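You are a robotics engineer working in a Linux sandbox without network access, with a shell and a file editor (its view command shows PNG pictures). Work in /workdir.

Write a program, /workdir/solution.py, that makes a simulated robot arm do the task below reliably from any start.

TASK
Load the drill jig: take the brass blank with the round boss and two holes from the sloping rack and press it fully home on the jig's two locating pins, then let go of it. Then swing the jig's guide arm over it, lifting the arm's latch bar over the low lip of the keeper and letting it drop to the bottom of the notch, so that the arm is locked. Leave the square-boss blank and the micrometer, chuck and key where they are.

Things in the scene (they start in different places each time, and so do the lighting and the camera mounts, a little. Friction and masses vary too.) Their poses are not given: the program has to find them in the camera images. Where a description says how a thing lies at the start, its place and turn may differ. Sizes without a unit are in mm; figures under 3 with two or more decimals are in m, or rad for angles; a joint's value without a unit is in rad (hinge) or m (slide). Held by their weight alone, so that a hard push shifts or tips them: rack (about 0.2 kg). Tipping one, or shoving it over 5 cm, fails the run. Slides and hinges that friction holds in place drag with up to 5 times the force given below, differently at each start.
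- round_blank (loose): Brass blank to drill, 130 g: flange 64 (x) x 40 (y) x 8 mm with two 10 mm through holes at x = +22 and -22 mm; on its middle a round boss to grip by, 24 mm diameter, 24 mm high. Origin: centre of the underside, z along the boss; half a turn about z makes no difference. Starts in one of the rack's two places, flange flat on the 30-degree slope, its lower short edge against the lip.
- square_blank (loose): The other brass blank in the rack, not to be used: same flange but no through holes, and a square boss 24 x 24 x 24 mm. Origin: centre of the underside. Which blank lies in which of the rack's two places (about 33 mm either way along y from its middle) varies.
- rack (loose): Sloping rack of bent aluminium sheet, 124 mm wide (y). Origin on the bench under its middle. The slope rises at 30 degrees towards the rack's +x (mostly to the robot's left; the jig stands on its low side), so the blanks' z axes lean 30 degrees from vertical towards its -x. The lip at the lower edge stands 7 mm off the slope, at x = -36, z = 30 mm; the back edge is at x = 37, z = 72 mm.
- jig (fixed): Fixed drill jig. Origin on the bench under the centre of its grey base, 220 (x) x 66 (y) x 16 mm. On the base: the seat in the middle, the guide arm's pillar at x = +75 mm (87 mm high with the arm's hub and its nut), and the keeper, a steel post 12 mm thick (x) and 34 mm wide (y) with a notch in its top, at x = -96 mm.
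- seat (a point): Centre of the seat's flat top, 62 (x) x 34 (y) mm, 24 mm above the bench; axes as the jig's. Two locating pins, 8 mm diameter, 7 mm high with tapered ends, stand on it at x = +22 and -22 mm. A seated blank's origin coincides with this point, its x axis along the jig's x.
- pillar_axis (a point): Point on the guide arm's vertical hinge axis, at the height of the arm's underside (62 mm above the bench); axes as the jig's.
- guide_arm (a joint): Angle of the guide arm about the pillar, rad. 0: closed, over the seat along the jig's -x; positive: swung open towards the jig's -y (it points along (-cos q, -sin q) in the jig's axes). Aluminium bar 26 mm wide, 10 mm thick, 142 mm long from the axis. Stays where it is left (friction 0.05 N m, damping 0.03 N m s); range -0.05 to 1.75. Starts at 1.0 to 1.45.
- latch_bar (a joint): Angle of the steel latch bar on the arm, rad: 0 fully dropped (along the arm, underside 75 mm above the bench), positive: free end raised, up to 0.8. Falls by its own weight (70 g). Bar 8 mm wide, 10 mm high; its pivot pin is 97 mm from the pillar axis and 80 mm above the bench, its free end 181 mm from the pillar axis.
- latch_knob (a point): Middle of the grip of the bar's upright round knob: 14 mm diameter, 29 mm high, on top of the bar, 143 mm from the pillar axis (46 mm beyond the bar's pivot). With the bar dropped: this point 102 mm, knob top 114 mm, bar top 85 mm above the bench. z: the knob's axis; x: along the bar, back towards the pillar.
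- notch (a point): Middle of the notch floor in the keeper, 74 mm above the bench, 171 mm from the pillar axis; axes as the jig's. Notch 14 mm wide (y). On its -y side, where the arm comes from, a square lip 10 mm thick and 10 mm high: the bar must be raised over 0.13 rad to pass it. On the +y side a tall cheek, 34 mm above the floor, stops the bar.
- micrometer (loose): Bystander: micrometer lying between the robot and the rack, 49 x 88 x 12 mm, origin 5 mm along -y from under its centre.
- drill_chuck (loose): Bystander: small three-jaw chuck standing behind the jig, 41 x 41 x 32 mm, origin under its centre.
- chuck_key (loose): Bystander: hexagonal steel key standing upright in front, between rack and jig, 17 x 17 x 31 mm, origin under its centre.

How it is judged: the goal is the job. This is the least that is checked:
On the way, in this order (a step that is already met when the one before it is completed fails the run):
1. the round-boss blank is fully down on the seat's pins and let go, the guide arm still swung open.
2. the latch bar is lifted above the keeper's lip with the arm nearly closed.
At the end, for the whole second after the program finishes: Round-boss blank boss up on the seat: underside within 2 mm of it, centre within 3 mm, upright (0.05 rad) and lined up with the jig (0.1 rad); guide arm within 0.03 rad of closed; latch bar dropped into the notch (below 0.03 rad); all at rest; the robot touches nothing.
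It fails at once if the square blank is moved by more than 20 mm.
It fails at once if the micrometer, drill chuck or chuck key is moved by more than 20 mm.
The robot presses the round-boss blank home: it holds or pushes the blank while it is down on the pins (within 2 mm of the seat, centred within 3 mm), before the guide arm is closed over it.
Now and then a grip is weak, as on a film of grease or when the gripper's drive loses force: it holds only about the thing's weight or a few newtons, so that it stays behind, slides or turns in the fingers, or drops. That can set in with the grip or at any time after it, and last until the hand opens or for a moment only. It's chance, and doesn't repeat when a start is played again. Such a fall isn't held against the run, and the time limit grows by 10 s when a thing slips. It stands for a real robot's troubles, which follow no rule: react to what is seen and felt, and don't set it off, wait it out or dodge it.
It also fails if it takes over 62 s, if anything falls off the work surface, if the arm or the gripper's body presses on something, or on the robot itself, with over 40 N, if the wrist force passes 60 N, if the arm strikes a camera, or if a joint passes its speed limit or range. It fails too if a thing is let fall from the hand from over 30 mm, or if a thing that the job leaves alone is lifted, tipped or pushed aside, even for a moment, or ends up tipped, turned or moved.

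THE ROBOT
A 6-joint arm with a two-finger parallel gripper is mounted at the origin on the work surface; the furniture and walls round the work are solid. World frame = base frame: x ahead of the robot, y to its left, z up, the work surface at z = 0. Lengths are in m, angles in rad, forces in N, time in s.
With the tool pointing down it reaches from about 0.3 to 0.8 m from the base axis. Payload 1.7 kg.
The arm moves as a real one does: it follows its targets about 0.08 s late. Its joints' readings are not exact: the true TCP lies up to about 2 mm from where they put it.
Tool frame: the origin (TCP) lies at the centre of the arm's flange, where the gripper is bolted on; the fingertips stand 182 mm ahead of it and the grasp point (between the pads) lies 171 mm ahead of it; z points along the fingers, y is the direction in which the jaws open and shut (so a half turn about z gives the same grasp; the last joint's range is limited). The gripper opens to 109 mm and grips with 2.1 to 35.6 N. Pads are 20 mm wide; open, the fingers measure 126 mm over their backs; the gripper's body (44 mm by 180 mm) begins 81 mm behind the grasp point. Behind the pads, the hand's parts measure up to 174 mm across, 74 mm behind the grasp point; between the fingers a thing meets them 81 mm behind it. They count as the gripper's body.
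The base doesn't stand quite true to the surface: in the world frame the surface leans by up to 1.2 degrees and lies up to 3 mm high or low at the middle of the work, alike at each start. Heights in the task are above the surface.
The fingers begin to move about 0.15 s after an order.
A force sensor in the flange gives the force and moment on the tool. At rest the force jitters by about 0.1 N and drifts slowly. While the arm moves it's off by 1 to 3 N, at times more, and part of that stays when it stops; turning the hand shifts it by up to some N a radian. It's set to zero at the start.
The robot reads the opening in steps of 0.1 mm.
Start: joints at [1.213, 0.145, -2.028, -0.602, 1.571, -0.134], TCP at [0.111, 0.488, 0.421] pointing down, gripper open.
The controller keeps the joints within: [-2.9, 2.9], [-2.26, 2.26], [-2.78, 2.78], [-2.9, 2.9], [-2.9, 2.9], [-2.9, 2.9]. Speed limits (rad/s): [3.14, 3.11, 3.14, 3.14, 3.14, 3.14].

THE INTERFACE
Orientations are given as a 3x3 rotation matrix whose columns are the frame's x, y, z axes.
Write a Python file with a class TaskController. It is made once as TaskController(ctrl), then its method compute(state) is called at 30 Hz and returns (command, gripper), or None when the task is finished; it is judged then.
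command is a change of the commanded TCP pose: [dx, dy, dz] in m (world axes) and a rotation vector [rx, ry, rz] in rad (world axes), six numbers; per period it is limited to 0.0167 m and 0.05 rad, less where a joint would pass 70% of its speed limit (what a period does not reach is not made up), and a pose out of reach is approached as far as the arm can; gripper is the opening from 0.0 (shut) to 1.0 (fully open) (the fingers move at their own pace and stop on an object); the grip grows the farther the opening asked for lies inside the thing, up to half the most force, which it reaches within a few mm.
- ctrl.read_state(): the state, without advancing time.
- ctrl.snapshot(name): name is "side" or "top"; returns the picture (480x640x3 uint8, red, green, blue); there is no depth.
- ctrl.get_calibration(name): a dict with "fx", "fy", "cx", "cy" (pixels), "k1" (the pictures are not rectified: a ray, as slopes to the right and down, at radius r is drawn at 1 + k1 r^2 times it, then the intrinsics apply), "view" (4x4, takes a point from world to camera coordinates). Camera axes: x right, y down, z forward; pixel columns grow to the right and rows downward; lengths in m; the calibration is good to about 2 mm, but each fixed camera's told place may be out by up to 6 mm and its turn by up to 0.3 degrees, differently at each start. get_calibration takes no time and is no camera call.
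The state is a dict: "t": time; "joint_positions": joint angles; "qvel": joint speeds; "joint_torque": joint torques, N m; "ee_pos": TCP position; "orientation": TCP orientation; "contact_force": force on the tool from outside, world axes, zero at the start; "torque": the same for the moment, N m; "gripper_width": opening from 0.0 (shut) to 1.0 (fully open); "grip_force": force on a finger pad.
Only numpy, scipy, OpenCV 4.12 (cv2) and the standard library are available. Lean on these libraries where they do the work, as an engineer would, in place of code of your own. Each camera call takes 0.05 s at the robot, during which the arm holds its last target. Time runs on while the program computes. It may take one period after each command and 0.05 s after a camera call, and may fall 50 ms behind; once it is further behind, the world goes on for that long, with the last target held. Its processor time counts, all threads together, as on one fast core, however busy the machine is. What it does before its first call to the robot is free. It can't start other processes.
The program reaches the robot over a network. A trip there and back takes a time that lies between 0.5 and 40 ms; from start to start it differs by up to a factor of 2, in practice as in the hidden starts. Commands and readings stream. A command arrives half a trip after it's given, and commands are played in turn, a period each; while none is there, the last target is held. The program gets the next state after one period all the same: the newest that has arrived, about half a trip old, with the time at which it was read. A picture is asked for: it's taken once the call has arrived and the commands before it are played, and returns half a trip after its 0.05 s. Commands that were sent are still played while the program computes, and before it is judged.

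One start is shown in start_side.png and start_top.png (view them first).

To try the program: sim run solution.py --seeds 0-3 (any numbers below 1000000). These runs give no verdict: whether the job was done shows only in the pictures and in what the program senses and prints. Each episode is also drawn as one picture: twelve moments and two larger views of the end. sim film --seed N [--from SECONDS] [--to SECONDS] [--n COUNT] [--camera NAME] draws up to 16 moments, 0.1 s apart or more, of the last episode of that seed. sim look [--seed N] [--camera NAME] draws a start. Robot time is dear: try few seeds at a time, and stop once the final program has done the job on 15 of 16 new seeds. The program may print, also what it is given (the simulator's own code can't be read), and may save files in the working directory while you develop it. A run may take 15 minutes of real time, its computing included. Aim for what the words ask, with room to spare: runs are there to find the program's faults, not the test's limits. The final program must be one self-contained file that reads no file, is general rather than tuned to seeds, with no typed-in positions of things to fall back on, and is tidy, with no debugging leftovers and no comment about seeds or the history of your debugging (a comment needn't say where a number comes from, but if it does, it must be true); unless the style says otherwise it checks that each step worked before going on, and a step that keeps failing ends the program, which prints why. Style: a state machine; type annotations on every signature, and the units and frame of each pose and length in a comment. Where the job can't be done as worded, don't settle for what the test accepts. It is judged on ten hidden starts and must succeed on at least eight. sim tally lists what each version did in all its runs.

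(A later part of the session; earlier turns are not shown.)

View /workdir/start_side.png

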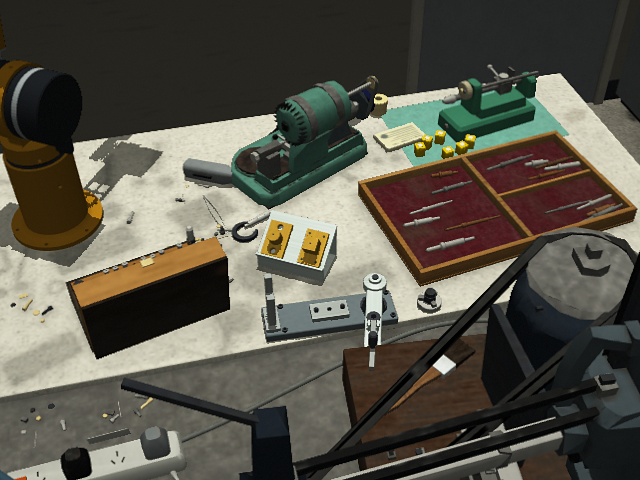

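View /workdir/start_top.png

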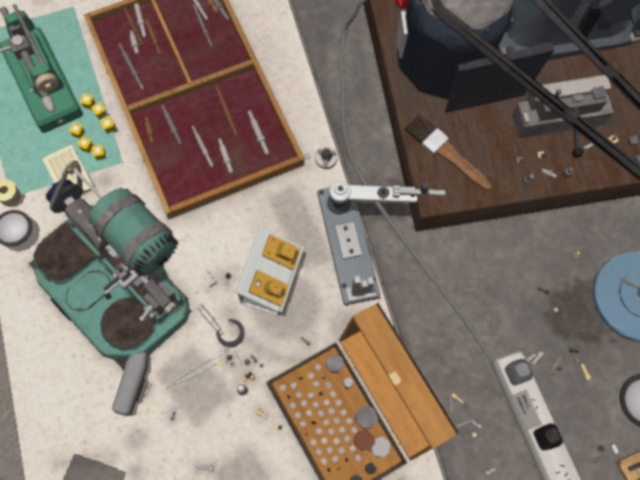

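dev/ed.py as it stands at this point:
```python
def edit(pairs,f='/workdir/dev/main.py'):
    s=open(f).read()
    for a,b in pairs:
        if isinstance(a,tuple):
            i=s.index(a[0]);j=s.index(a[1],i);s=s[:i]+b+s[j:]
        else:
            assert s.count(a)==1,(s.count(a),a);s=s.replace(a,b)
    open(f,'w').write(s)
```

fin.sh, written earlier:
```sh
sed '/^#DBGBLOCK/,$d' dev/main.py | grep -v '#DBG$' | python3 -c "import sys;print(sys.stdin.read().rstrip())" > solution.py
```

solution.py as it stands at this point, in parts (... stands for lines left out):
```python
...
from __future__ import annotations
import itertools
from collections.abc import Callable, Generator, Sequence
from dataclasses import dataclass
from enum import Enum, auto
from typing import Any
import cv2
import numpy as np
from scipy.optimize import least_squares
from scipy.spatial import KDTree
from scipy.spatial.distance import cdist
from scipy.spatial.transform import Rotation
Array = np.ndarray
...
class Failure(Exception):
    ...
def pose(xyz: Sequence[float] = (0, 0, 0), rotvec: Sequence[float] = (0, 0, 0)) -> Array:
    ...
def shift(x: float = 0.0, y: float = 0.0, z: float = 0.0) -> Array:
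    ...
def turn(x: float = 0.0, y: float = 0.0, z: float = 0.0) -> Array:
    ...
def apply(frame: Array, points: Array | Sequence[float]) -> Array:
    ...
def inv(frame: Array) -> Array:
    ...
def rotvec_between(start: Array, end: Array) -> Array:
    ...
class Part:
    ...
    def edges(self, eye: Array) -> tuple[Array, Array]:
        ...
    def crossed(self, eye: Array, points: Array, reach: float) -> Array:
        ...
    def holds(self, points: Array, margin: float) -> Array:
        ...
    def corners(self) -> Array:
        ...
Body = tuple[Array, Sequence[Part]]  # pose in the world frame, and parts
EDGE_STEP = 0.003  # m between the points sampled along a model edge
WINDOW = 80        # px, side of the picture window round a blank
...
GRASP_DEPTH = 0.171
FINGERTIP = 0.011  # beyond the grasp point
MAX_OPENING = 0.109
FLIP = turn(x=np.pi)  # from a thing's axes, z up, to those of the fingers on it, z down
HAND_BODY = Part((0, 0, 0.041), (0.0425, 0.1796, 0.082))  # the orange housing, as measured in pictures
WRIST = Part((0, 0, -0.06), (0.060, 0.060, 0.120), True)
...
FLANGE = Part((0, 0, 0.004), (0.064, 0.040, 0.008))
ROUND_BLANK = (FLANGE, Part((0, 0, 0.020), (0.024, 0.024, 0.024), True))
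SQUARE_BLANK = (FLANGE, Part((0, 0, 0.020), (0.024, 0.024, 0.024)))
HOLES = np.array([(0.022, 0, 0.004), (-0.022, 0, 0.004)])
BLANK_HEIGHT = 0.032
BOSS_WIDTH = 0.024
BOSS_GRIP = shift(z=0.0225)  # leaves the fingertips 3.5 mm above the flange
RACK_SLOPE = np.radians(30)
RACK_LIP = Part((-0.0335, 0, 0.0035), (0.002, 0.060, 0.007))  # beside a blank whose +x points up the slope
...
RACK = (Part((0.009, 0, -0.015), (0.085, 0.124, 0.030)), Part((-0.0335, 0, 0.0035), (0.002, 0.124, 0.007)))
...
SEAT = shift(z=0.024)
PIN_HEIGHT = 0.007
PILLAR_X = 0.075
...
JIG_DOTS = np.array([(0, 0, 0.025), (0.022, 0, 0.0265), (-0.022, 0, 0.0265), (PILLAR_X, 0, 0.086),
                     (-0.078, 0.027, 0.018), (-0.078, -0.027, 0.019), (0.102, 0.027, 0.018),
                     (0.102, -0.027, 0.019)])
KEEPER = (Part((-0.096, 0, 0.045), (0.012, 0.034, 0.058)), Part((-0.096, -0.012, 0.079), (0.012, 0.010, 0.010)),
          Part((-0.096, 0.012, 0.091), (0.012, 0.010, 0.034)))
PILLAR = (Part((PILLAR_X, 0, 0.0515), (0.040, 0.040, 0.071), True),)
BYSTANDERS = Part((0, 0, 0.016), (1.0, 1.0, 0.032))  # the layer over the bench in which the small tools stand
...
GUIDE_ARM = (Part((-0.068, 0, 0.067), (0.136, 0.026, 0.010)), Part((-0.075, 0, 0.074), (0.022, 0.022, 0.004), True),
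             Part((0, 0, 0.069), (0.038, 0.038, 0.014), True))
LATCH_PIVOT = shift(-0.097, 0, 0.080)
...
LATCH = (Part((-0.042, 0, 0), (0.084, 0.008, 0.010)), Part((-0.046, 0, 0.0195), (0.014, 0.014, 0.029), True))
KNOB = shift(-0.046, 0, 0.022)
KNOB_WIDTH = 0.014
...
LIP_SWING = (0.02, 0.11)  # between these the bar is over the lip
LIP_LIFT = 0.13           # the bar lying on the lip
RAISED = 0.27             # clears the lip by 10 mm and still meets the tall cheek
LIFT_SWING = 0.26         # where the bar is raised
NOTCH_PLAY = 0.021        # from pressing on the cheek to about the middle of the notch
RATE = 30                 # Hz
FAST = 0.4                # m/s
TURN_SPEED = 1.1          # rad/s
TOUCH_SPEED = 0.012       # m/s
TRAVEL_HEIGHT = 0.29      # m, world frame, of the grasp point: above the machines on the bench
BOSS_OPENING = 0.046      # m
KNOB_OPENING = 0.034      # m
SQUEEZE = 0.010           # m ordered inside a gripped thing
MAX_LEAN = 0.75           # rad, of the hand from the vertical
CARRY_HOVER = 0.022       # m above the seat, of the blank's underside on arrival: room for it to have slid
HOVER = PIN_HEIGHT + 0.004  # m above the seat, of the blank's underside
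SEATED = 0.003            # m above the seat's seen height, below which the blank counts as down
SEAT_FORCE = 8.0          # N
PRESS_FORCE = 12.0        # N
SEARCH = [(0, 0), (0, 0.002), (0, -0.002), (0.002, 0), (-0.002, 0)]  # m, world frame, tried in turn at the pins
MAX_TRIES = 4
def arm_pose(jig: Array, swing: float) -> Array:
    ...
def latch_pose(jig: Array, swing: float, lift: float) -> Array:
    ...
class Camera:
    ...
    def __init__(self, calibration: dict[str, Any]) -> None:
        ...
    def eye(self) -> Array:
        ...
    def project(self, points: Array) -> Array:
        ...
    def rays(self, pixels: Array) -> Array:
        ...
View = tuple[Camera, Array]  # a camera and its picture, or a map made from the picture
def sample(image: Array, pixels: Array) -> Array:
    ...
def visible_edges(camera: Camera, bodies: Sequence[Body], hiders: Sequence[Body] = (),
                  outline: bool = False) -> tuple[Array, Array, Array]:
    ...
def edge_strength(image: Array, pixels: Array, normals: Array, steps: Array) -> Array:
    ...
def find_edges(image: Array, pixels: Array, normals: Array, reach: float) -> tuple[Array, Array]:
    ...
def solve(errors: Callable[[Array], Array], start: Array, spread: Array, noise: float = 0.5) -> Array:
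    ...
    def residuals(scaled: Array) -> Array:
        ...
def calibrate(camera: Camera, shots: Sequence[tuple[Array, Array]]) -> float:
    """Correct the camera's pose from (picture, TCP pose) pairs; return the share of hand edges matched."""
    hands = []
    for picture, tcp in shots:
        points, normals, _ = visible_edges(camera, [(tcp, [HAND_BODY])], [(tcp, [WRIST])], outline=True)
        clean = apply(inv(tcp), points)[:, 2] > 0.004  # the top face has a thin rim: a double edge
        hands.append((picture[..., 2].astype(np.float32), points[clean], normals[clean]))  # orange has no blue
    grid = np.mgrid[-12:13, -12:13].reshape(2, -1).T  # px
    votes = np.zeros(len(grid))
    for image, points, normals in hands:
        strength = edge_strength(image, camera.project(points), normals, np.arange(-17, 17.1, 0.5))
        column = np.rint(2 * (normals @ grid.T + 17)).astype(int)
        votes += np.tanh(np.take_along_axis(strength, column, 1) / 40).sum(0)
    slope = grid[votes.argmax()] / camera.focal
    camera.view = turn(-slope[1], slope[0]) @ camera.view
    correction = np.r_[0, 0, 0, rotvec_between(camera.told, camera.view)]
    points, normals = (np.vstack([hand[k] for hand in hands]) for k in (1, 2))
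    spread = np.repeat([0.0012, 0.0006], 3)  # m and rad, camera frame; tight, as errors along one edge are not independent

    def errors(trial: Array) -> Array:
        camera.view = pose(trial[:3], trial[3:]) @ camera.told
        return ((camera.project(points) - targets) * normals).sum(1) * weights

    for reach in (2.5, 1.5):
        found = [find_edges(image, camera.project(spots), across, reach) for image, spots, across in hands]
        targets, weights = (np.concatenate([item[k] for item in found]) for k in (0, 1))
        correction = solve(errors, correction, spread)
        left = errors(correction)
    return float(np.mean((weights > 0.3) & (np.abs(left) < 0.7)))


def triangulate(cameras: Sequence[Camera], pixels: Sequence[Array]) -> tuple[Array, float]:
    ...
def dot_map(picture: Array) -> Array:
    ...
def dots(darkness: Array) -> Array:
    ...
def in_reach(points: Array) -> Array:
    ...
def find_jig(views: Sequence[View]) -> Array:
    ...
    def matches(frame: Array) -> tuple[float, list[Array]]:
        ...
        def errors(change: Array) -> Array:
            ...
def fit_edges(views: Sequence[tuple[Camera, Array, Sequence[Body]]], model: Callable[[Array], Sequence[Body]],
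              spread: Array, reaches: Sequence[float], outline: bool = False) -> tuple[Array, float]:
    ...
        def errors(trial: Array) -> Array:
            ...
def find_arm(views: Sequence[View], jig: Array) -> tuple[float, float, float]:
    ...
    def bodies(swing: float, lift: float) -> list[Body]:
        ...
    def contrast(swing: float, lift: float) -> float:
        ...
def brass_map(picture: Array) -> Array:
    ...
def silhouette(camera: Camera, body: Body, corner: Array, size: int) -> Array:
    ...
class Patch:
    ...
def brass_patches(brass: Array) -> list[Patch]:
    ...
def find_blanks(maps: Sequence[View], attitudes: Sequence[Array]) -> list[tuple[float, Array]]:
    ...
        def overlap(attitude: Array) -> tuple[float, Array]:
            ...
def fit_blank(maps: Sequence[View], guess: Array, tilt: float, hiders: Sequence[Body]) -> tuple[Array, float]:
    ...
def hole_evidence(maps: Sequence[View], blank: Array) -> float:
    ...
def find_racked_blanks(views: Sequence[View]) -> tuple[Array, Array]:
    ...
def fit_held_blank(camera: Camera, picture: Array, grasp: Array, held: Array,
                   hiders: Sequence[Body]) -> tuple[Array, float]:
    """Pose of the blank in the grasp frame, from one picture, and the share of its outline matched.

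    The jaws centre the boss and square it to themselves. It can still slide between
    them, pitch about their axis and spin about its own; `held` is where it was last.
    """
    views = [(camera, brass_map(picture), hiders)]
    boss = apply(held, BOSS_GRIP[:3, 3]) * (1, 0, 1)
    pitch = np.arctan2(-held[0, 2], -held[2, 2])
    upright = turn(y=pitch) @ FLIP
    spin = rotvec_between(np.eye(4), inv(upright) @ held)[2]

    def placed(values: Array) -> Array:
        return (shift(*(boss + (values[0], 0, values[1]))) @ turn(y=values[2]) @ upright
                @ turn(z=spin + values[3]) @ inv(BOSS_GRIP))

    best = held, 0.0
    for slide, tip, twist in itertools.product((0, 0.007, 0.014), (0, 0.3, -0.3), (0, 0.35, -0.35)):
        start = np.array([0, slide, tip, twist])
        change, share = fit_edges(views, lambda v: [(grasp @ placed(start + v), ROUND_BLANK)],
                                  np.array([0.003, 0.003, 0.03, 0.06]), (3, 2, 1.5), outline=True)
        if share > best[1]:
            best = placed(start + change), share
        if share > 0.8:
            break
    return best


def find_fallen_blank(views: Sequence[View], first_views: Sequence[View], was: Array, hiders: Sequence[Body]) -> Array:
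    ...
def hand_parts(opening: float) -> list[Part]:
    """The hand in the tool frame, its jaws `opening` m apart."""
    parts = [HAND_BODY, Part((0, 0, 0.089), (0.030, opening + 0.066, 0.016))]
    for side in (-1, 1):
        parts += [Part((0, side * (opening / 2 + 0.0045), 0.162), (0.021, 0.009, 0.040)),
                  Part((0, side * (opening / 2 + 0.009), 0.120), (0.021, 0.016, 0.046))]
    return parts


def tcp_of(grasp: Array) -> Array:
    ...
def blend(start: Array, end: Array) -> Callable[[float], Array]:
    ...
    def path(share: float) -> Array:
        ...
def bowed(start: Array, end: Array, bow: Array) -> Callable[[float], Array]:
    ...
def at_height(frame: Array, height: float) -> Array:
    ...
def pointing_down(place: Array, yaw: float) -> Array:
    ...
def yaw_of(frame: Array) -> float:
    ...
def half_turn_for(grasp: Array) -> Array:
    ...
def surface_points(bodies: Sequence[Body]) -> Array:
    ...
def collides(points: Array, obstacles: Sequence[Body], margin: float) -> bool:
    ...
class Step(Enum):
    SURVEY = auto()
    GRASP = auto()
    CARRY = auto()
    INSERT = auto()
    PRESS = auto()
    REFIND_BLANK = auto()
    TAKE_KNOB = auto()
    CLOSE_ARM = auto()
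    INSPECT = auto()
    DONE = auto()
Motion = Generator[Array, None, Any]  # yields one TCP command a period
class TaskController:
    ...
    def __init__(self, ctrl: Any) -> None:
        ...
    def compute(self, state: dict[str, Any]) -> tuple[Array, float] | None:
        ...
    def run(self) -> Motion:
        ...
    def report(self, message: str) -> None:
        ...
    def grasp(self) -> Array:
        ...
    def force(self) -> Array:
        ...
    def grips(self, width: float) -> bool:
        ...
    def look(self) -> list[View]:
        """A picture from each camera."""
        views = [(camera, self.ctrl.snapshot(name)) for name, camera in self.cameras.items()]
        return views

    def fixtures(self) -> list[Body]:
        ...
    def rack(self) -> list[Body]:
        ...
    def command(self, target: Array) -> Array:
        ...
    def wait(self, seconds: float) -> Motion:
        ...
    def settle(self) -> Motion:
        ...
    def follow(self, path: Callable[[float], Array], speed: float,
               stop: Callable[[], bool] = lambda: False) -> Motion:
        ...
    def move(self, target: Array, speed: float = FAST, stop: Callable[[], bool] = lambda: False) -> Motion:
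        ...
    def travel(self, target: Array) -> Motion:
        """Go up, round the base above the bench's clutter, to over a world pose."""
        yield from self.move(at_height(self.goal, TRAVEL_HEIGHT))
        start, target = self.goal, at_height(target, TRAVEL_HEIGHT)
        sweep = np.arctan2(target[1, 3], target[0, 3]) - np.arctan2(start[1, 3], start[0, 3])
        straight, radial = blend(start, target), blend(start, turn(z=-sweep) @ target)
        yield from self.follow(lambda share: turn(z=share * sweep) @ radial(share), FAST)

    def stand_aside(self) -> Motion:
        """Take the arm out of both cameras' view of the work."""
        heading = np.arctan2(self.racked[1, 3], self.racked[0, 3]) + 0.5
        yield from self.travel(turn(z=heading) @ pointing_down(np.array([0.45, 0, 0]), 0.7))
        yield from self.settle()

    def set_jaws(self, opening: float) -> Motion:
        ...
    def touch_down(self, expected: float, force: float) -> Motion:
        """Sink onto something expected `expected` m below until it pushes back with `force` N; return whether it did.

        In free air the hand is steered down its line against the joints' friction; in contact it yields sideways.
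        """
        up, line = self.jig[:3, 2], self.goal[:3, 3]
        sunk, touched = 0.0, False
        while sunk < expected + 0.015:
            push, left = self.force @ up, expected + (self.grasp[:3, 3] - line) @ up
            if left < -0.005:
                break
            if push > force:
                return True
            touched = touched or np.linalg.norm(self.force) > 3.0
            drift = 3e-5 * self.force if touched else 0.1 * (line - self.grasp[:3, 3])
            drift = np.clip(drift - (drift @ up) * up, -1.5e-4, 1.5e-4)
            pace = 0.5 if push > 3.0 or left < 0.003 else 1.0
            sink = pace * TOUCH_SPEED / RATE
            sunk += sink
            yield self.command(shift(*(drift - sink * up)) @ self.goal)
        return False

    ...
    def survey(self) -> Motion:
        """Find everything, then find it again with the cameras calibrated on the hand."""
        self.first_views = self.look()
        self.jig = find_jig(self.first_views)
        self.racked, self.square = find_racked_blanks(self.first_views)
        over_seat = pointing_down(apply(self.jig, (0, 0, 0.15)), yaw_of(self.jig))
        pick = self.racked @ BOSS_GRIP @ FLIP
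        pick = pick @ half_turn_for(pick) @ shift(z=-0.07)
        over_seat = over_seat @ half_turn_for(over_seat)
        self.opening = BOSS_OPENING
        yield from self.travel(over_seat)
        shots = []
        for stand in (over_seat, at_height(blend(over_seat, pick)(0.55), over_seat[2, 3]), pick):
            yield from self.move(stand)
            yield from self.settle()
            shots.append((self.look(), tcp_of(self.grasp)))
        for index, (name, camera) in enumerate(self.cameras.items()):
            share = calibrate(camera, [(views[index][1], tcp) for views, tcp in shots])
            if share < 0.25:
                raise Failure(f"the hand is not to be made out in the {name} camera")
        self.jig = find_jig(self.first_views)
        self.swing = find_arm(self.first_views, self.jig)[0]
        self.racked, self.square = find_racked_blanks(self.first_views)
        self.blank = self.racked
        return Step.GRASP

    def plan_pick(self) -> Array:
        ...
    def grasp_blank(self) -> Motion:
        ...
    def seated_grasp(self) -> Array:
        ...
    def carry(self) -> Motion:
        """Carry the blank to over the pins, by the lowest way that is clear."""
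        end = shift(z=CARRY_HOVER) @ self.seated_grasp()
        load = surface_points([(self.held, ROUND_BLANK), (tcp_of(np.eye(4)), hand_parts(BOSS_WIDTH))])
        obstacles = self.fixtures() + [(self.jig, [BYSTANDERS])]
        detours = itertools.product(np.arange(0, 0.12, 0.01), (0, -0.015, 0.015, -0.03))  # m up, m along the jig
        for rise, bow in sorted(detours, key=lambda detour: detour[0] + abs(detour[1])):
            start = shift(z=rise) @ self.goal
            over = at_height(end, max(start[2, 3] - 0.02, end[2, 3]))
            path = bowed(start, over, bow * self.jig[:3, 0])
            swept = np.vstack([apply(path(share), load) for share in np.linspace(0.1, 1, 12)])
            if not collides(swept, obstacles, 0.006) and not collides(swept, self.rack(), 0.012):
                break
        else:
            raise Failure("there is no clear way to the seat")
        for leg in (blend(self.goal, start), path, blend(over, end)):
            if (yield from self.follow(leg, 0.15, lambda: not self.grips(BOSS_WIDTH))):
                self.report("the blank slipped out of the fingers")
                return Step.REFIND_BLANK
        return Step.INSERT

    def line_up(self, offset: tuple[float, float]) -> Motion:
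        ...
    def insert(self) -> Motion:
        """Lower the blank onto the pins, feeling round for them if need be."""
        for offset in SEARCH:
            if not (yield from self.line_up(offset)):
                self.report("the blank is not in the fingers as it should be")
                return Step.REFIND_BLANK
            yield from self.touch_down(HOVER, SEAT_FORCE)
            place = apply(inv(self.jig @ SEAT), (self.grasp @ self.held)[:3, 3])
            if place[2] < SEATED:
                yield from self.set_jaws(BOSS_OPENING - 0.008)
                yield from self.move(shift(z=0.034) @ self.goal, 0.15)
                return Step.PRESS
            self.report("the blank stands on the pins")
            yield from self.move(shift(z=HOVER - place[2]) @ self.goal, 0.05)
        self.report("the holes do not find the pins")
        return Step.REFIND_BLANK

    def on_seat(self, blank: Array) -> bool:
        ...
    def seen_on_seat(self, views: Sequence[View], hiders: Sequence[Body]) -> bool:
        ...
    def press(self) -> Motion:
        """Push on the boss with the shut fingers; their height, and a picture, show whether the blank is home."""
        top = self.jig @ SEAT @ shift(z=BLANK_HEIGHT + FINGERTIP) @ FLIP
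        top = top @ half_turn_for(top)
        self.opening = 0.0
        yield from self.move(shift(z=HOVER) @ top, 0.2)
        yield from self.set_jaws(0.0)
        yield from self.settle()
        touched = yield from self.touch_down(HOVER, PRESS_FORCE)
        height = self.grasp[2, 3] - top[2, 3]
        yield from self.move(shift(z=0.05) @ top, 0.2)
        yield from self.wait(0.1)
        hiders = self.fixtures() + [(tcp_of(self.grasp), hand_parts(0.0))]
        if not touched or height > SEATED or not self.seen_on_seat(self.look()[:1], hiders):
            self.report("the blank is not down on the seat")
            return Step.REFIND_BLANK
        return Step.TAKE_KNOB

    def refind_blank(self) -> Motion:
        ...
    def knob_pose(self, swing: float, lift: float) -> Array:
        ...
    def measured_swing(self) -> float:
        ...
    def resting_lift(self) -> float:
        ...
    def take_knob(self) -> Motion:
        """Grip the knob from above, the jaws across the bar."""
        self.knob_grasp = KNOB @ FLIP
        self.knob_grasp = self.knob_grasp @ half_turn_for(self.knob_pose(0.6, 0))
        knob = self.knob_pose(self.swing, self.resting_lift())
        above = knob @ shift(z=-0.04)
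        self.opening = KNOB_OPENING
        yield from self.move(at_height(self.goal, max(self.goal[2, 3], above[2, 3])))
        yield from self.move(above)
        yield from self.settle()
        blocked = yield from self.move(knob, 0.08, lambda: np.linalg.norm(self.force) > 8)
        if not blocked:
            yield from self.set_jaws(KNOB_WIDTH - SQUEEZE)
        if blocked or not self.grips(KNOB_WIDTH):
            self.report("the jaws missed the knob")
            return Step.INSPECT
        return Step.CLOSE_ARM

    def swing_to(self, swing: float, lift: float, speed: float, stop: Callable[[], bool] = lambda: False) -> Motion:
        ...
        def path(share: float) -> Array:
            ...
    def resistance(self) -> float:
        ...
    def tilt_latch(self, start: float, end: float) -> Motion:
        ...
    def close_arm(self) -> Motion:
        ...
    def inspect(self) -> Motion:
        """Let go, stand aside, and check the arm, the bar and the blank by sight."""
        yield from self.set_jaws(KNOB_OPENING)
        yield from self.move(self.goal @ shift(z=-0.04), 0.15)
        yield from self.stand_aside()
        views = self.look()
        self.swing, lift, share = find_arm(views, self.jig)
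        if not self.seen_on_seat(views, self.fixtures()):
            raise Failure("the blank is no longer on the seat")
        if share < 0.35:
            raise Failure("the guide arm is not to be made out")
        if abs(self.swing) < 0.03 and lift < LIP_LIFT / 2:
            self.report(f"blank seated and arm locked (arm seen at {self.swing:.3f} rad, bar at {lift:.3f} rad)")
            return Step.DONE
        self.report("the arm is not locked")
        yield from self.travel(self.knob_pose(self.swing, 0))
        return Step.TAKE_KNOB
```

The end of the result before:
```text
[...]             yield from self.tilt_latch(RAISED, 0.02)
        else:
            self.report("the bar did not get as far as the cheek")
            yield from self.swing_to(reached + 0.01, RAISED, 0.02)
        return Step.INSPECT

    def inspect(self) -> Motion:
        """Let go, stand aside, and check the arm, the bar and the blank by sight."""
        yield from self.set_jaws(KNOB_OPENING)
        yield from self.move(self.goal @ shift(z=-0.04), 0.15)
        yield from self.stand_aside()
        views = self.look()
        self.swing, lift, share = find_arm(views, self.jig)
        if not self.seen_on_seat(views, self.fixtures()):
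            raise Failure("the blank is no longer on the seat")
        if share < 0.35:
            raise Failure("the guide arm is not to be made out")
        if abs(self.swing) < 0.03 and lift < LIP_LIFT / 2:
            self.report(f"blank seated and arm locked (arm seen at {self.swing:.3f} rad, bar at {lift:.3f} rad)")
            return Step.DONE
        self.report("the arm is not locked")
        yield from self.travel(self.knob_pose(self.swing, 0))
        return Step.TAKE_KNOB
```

```bash
cd /workdir; cat > dev/e6.py <<'E'
from ed import edit
edit([
('''            touched = touched or np.linalg.norm(self.force) > 3.0
            drift = 3e-5 * self.force if touched else 0.1 * (line - self.grasp[:3, 3])
''','''            touching = np.linalg.norm(self.force) > 3.0
            touched = touched or touching
            drift = 3e-5 * touching * self.force if touched else 0.1 * (line - self.grasp[:3, 3])
'''),
('''        if not self.seen_on_seat(views, self.fixtures()):
            raise Failure("the blank is no longer on the seat")
''',''),
('''LIP_LIFT / 2:
''','''LIP_LIFT / 2:
            if not self.seen_on_seat(views, self.fixtures()):
                raise Failure("the blank is no longer on the seat")
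'''),
('''        views = [(camera, self.ctrl.snapshot(name)) for name, camera in self.cameras.items()]
        PICS.append((self.cur,self.grasp,[v[1] for v in views]))#DBG
        return views
''','''        return [(camera, self.ctrl.snapshot(name)) for name, camera in self.cameras.items()]
'''),
("  # orange has no blue","  # blue channel"),
('''        straight, radial = blend(start, target), blend(start, turn(z=-sweep) @ target)''','''        radial = blend(start, turn(z=-sweep) @ target)'''),
('''        """Take the arm out of both cameras' view of the work."""
''','''        """Take the arm out of both cameras' view of the work: 0.45 m from the base, 0.5 rad left of the rack."""
'''),
('''    """The hand in the tool frame, its jaws `opening` m apart."""''','''    """The hand's housing, slides and fingers (m, tool frame), its jaws `opening` m apart."""'''),
('''        over_seat = pointing_down(apply(self.jig, (0, 0, 0.15)), yaw_of(self.jig))
        pick = self.racked @ BOSS_GRIP @ FLIP
        pick = pick @ half_turn_for(pick) @ shift(z=-0.07)
        over_seat = over_seat @ half_turn_for(over_seat)
''','''        # World poses of the grasp frame in which the hand is shown to the cameras.
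        over_seat = pointing_down(apply(self.jig, (0, 0, 0.15)), yaw_of(self.jig))
        over_seat = over_seat @ half_turn_for(over_seat)
        pick = self.racked @ BOSS_GRIP @ FLIP
        pick = pick @ half_turn_for(pick) @ shift(z=-0.07)
'''),
("        top = self.jig @ SEAT @ shift(z=BLANK_HEIGHT + FINGERTIP) @ FLIP\n","        top = self.jig @ SEAT @ shift(z=BLANK_HEIGHT + FINGERTIP) @ FLIP  # world pose, fingertips on the boss\n"),
("        end = shift(z=CARRY_HOVER) @ self.seated_grasp()\n","        end = shift(z=CARRY_HOVER) @ self.seated_grasp()  # like `start` and `over`, a world pose of the grasp frame\n"),
("        knob = self.knob_pose(self.swing, self.resting_lift())\n","        knob = self.knob_pose(self.swing, self.resting_lift())  # world pose of the grasp frame\n"),
("(self.grasp @ self.held)[:3, 3])\n","(self.grasp @ self.held)[:3, 3])  # m, seat frame\n"),
("        up, line = self.jig[:3, 2], self.goal[:3, 3]\n","        up, line = self.jig[:3, 2], self.goal[:3, 3]  # world frame: the bench's normal, and a point (m) on the line\n"),
("    boss = apply(held, BOSS_GRIP[:3, 3]) * (1, 0, 1)\n","    boss = apply(held, BOSS_GRIP[:3, 3]) * (1, 0, 1)  # m, grasp frame\n"),
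])
E
cd dev; python3 e6.py; cd ..; sh dev/fin.sh; awk 'length>120{print FILENAME": "FNR": "$0}' solution.py
cat > dev/t6.py <<'E'
import sys;sys.path.insert(0,'dev')
import glob,time,main
from main import *
class C:
    def __init__(s,d):s.d=d
    def get_calibration(s,n):return s.d['cal'][n]
for f in sorted(glob.glob('data/r*'))[:10]:
    d=pickle.load(open(f,'rb'));c=TaskController(C(d));c.jig=d['jig'];c.swing=1.3
    if 'r126167' in f: continue
    cam=c.cameras['side'];cam.view=d['view']['side'];_,g,(im,)=[p for p in d['pics'] if p[0]=='INSERT'][-1];H=d['held']
    hid=c.fixtures()+[(tcp_of(g),hand_parts(.024))];o=[];t=time.time()
    for P in (shift(z=-.005),shift(z=-.011),turn(y=.15),turn(y=-.4),turn(z=.2),turn(z=-.45),turn(y=.2)@shift(z=-.006),shift(x=.004)):
        h=P@H
        for i in range(2): h,sh=fit_held_blank(cam,im,g,h,hid)
        o.append('%.1f/%.2f'%(np.abs(apply(h,HOLES)-apply(H,HOLES)).max()*1000,sh))
    print(f,*o,round(time.time()-t,1))
E
python3 dev/t6.py
```

```text
solution.py: 318:     spread = np.repeat([0.0012, 0.0006], 3)  # m and rad, camera frame; tight, as errors along one edge are not independent
data/r114647.pkl 0.0/0.97 0.0/0.97 0.3/0.98 0.2/0.97 0.0/0.97 0.0/0.97 0.2/0.97 0.0/0.97 0.6
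data/r122723.pkl 0.1/0.98 0.1/0.98 0.2/0.97 0.3/0.97 0.0/0.98 0.1/0.98 0.3/0.97 0.1/0.98 0.6
data/r124515.pkl 0.0/1.00 0.0/1.00 0.4/1.00 0.2/1.00 0.1/1.00 0.0/1.00 0.2/1.00 0.0/1.00 0.5
data/r127149.pkl 0.5/0.93 0.5/0.93 0.9/0.95 0.9/0.89 0.5/0.93 0.2/0.94 0.9/0.89 0.3/0.93 0.6
data/r128734.pkl 0.0/1.00 0.2/1.00 0.3/1.00 0.2/0.98 0.1/1.00 0.0/1.00 0.2/0.98 0.0/1.00 0.4
data/r135628.pkl 0.1/1.00 0.1/1.00 0.6/0.98 0.2/1.00 0.3/1.00 0.0/1.00 1.3/0.95 0.1/1.00 0.4
data/r135640.pkl 0.1/1.00 0.1/1.00 0.5/1.00 0.4/1.00 0.0/1.00 0.1/1.00 0.9/0.96 0.1/1.00 0.4
data/r137420.pkl 0.0/0.98 0.0/0.98 0.3/1.00 0.2/0.98 0.0/1.00 0.1/0.98 0.2/0.98 0.0/0.98 0.5
data/r140275.pkl 0.4/0.93 0.4/0.93 0.9/0.95 0.5/0.89 0.5/0.95 0.2/0.93 0.4/0.89 0.3/0.93 0.6
```

```bash
cd /workdir; cat > dev/e7.py <<'E'
from ed import edit
edit([("    spread = np.repeat([0.0012, 0.0006], 3)  # m and rad, camera frame; tight, as errors along one edge are not independent\n","    # The prior (m and rad, camera frame) is tight, as the errors along one edge are not independent.\n    spread = np.repeat([0.0012, 0.0006], 3)\n")])
E
cd dev; python3 e7.py; cd ..; sh dev/fin.sh; sim run solution.py --seeds 100-107
```

```text
seed 100: ran (34.36 s, 1.07 s of it while the program computed)
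  peaks (forces smoothed over 0.04 s; joint_speed as a share of its limit): {'wrist_N': 17.02, 'joint_speed': 0.49}
  printed:
     32.5 s: blank seated and arm locked (arm seen at -0.017 rad, bar at 0.001 rad)
seed 101: ran (33.17 s, 1.15 s of it while the program computed)
  peaks (forces smoothed over 0.04 s; joint_speed as a share of its limit): {'wrist_N': 17.55, 'joint_speed': 0.44}
  printed:
     31.4 s: blank seated and arm locked (arm seen at -0.006 rad, bar at 0.006 rad)
seed 102: ran (33.23 s, 1.21 s of it while the program computed)
  peaks (forces smoothed over 0.04 s; joint_speed as a share of its limit): {'wrist_N': 17.78, 'joint_speed': 0.48}
  printed:
     31.4 s: blank seated and arm locked (arm seen at -0.021 rad, bar at -0.004 rad)
seed 103: ran (33.56 s, 1.23 s of it while the program computed)
  peaks (forces smoothed over 0.04 s; joint_speed as a share of its limit): {'wrist_N': 17.7, 'joint_speed': 0.46}
  printed:
     31.8 s: blank seated and arm locked (arm seen at -0.007 rad, bar at -0.001 rad)
seed 104: ran (33.12 s, 1.03 s of it while the program computed)
  peaks (forces smoothed over 0.04 s; joint_speed as a share of its limit): {'wrist_N': 17.51, 'joint_speed': 0.46}
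  printed:
     31.4 s: blank seated and arm locked (arm seen at -0.007 rad, bar at 0.004 rad)
seed 105: ran (33.37 s, 1.04 s of it while the program computed)
  peaks (forces smoothed over 0.04 s; joint_speed as a share of its limit): {'wrist_N': 17.42, 'joint_speed': 0.48}
  printed:
     31.6 s: blank seated and arm locked (arm seen at -0.008 rad, bar at 0.003 rad)
seed 106: ran (33.42 s, 1.14 s of it while the program computed)
  peaks (forces smoothed over 0.04 s; joint_speed as a share of its limit): {'wrist_N': 15.07, 'joint_speed': 0.44}
  printed:
     31.6 s: blank seated and arm locked (arm seen at -0.013 rad, bar at 0.001 rad)
seed 107: ran (33.86 s, 1.13 s of it while the program computed)
  peaks (forces smoothed over 0.04 s; joint_speed as a share of its limit): {'wrist_N': 13.86, 'joint_speed': 0.49}
  printed:
     32.1 s: blank seated and arm locked (arm seen at -0.007 rad, bar at 0.011 rad)
seed 100 drawn, picture: /workdir/pics/film_38_100.png
seed 101 drawn, picture: /workdir/pics/film_38_101.png
seed 102 drawn, picture: /workdir/pics/film_38_102.png
seed 103 drawn, picture: /workdir/pics/film_38_103.png
seed 104 drawn, picture: /workdir/pics/film_38_104.png
seed 105 drawn, picture: /workdir/pics/film_38_105.png
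seed 106 drawn, picture: /workdir/pics/film_38_106.png
seed 107 drawn, picture: /workdir/pics/film_38_107.png
8 run
```

```bash
cd /workdir; sim run solution.py --seeds 108-115 | grep -v drawn; sim tally | tail -3; python3 - <<'E'
import cv2,glob,numpy as np
F=sorted(glob.glob('pics/film_*_1[01][0-9].png'),key=lambda f:f[-7:]);print(len(F))
T=[]
for f in F:
    im=cv2.imread(f);c=cv2.resize(im[840:1020,800:1060],None,fx=1.85,fy=1.85,interpolation=cv2.INTER_CUBIC);cv2.putText(c,f[-7:-4],(5,20),0,.7,(0,0,255),2);T.append(c)
cv2.imwrite('pics/ends.png',np.vstack([np.hstack(T[i:i+4]) for i in range(0,16,4)]))
E
```

View /workdir/pics/ends.png

```text
seed 108: ran (34.64 s, 1.08 s of it while the program computed)
  peaks (forces smoothed over 0.04 s; joint_speed as a share of its limit): {'wrist_N': 15.52, 'joint_speed': 0.48}
  printed:
     32.8 s: blank seated and arm locked (arm seen at -0.019 rad, bar at 0.017 rad)
seed 109: ran (33.34 s, 1.07 s of it while the program computed)
  peaks (forces smoothed over 0.04 s; joint_speed as a share of its limit): {'wrist_N': 17.74, 'joint_speed': 0.47}
  printed:
     31.6 s: blank seated and arm locked (arm seen at -0.005 rad, bar at 0.010 rad)
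seed 110: ran (33.36 s, 1.06 s of it while the program computed)
  peaks (forces smoothed over 0.04 s; joint_speed as a share of its limit): {'wrist_N': 15.54, 'joint_speed': 0.48}
  printed:
     31.6 s: blank seated and arm locked (arm seen at -0.023 rad, bar at 0.004 rad)
seed 111: ran (32.88 s, 1.12 s of it while the program computed)
  peaks (forces smoothed over 0.04 s; joint_speed as a share of its limit): {'wrist_N': 18.19, 'joint_speed': 0.47}
  printed:
     31.1 s: blank seated and arm locked (arm seen at -0.008 rad, bar at -0.004 rad)
seed 112: ran (34.12 s, 1.18 s of it while the program computed)
  peaks (forces smoothed over 0.04 s; joint_speed as a share of its limit): {'wrist_N': 14.14, 'joint_speed': 0.5}
  printed:
     32.3 s: blank seated and arm locked (arm seen at -0.026 rad, bar at -0.007 rad)
seed 113: ran (34.2 s, 1.09 s of it while the program computed)
  peaks (forces smoothed over 0.04 s; joint_speed as a share of its limit): {'wrist_N': 21.38, 'joint_speed': 0.46}
  printed:
     32.4 s: blank seated and arm locked (arm seen at -0.008 rad, bar at 0.008 rad)
seed 114: ran (33.32 s, 1.01 s of it while the program computed)
  peaks (forces smoothed over 0.04 s; joint_speed as a share of its limit): {'wrist_N': 16.36, 'joint_speed': 0.45}
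  printed:
     31.6 s: blank seated and arm locked (arm seen at -0.002 rad, bar at -0.000 rad)
seed 115: ran (33.84 s, 1.14 s of it while the program computed)
  peaks (forces smoothed over 0.04 s; joint_speed as a share of its limit): {'wrist_N': 17.67, 'joint_speed': 0.49}
  printed:
     32.0 s: blank seated and arm locked (arm seen at -0.008 rad, bar at 0.001 rad)
8 run
version 5, dev/main.py: 8 runs, on seeds 3-4,7-12; peak wrist force 26 N, highest fall 0 mm, largest shift of a thing to be left alone 0 mm
version 6, dev/inj.py: 6 runs, on seeds 13-18; peak wrist force 21 N, highest fall 25 mm, largest shift of a thing to be left alone 7 mm
version 7, solution.py as it stands: 16 runs, on seeds 100-115; peak wrist force 21 N, highest fall 0 mm, largest shift of a thing to be left alone 0 mm
16
```

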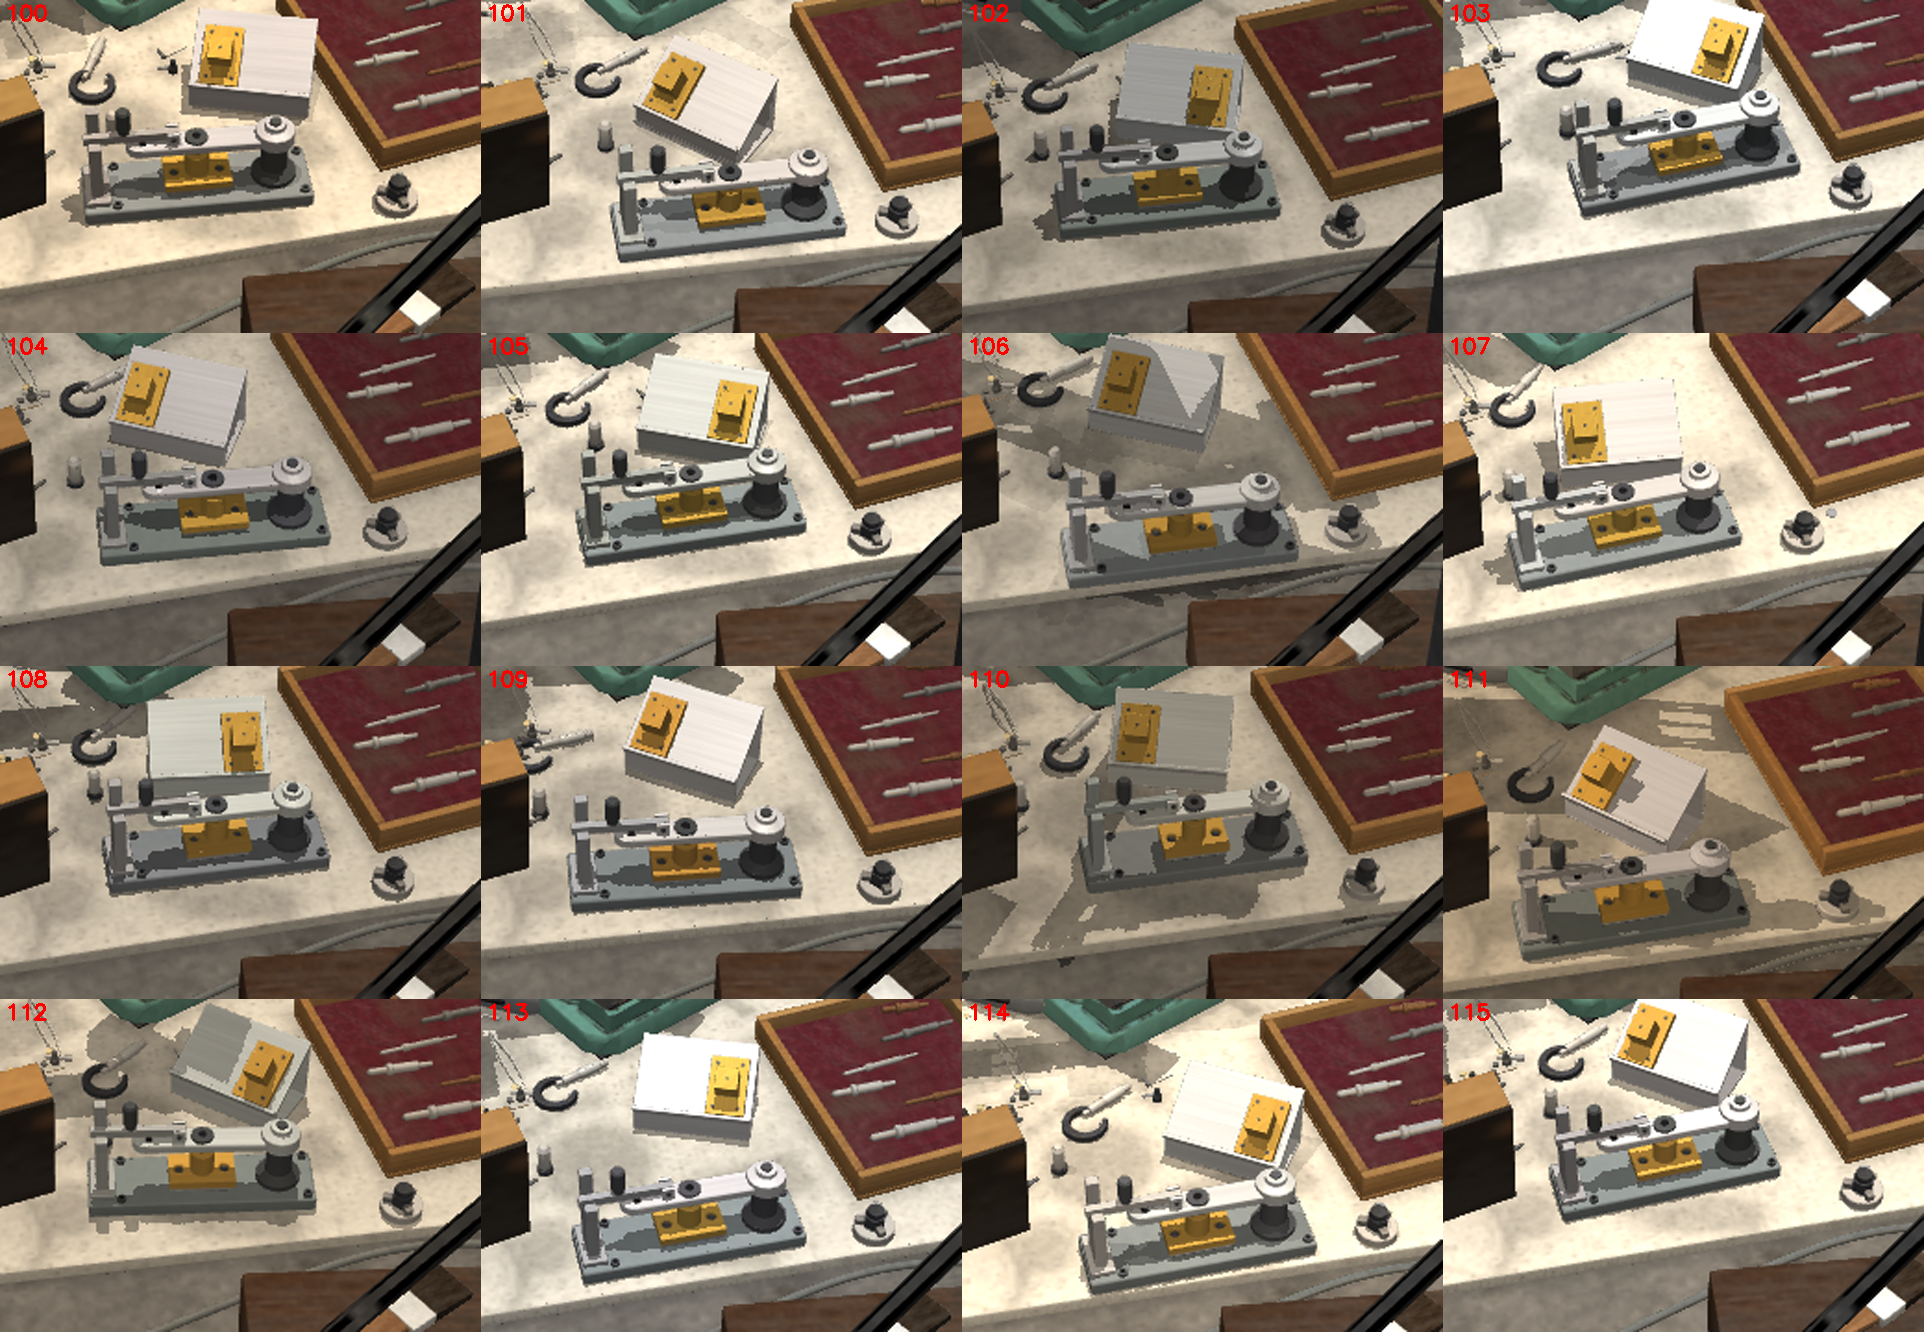

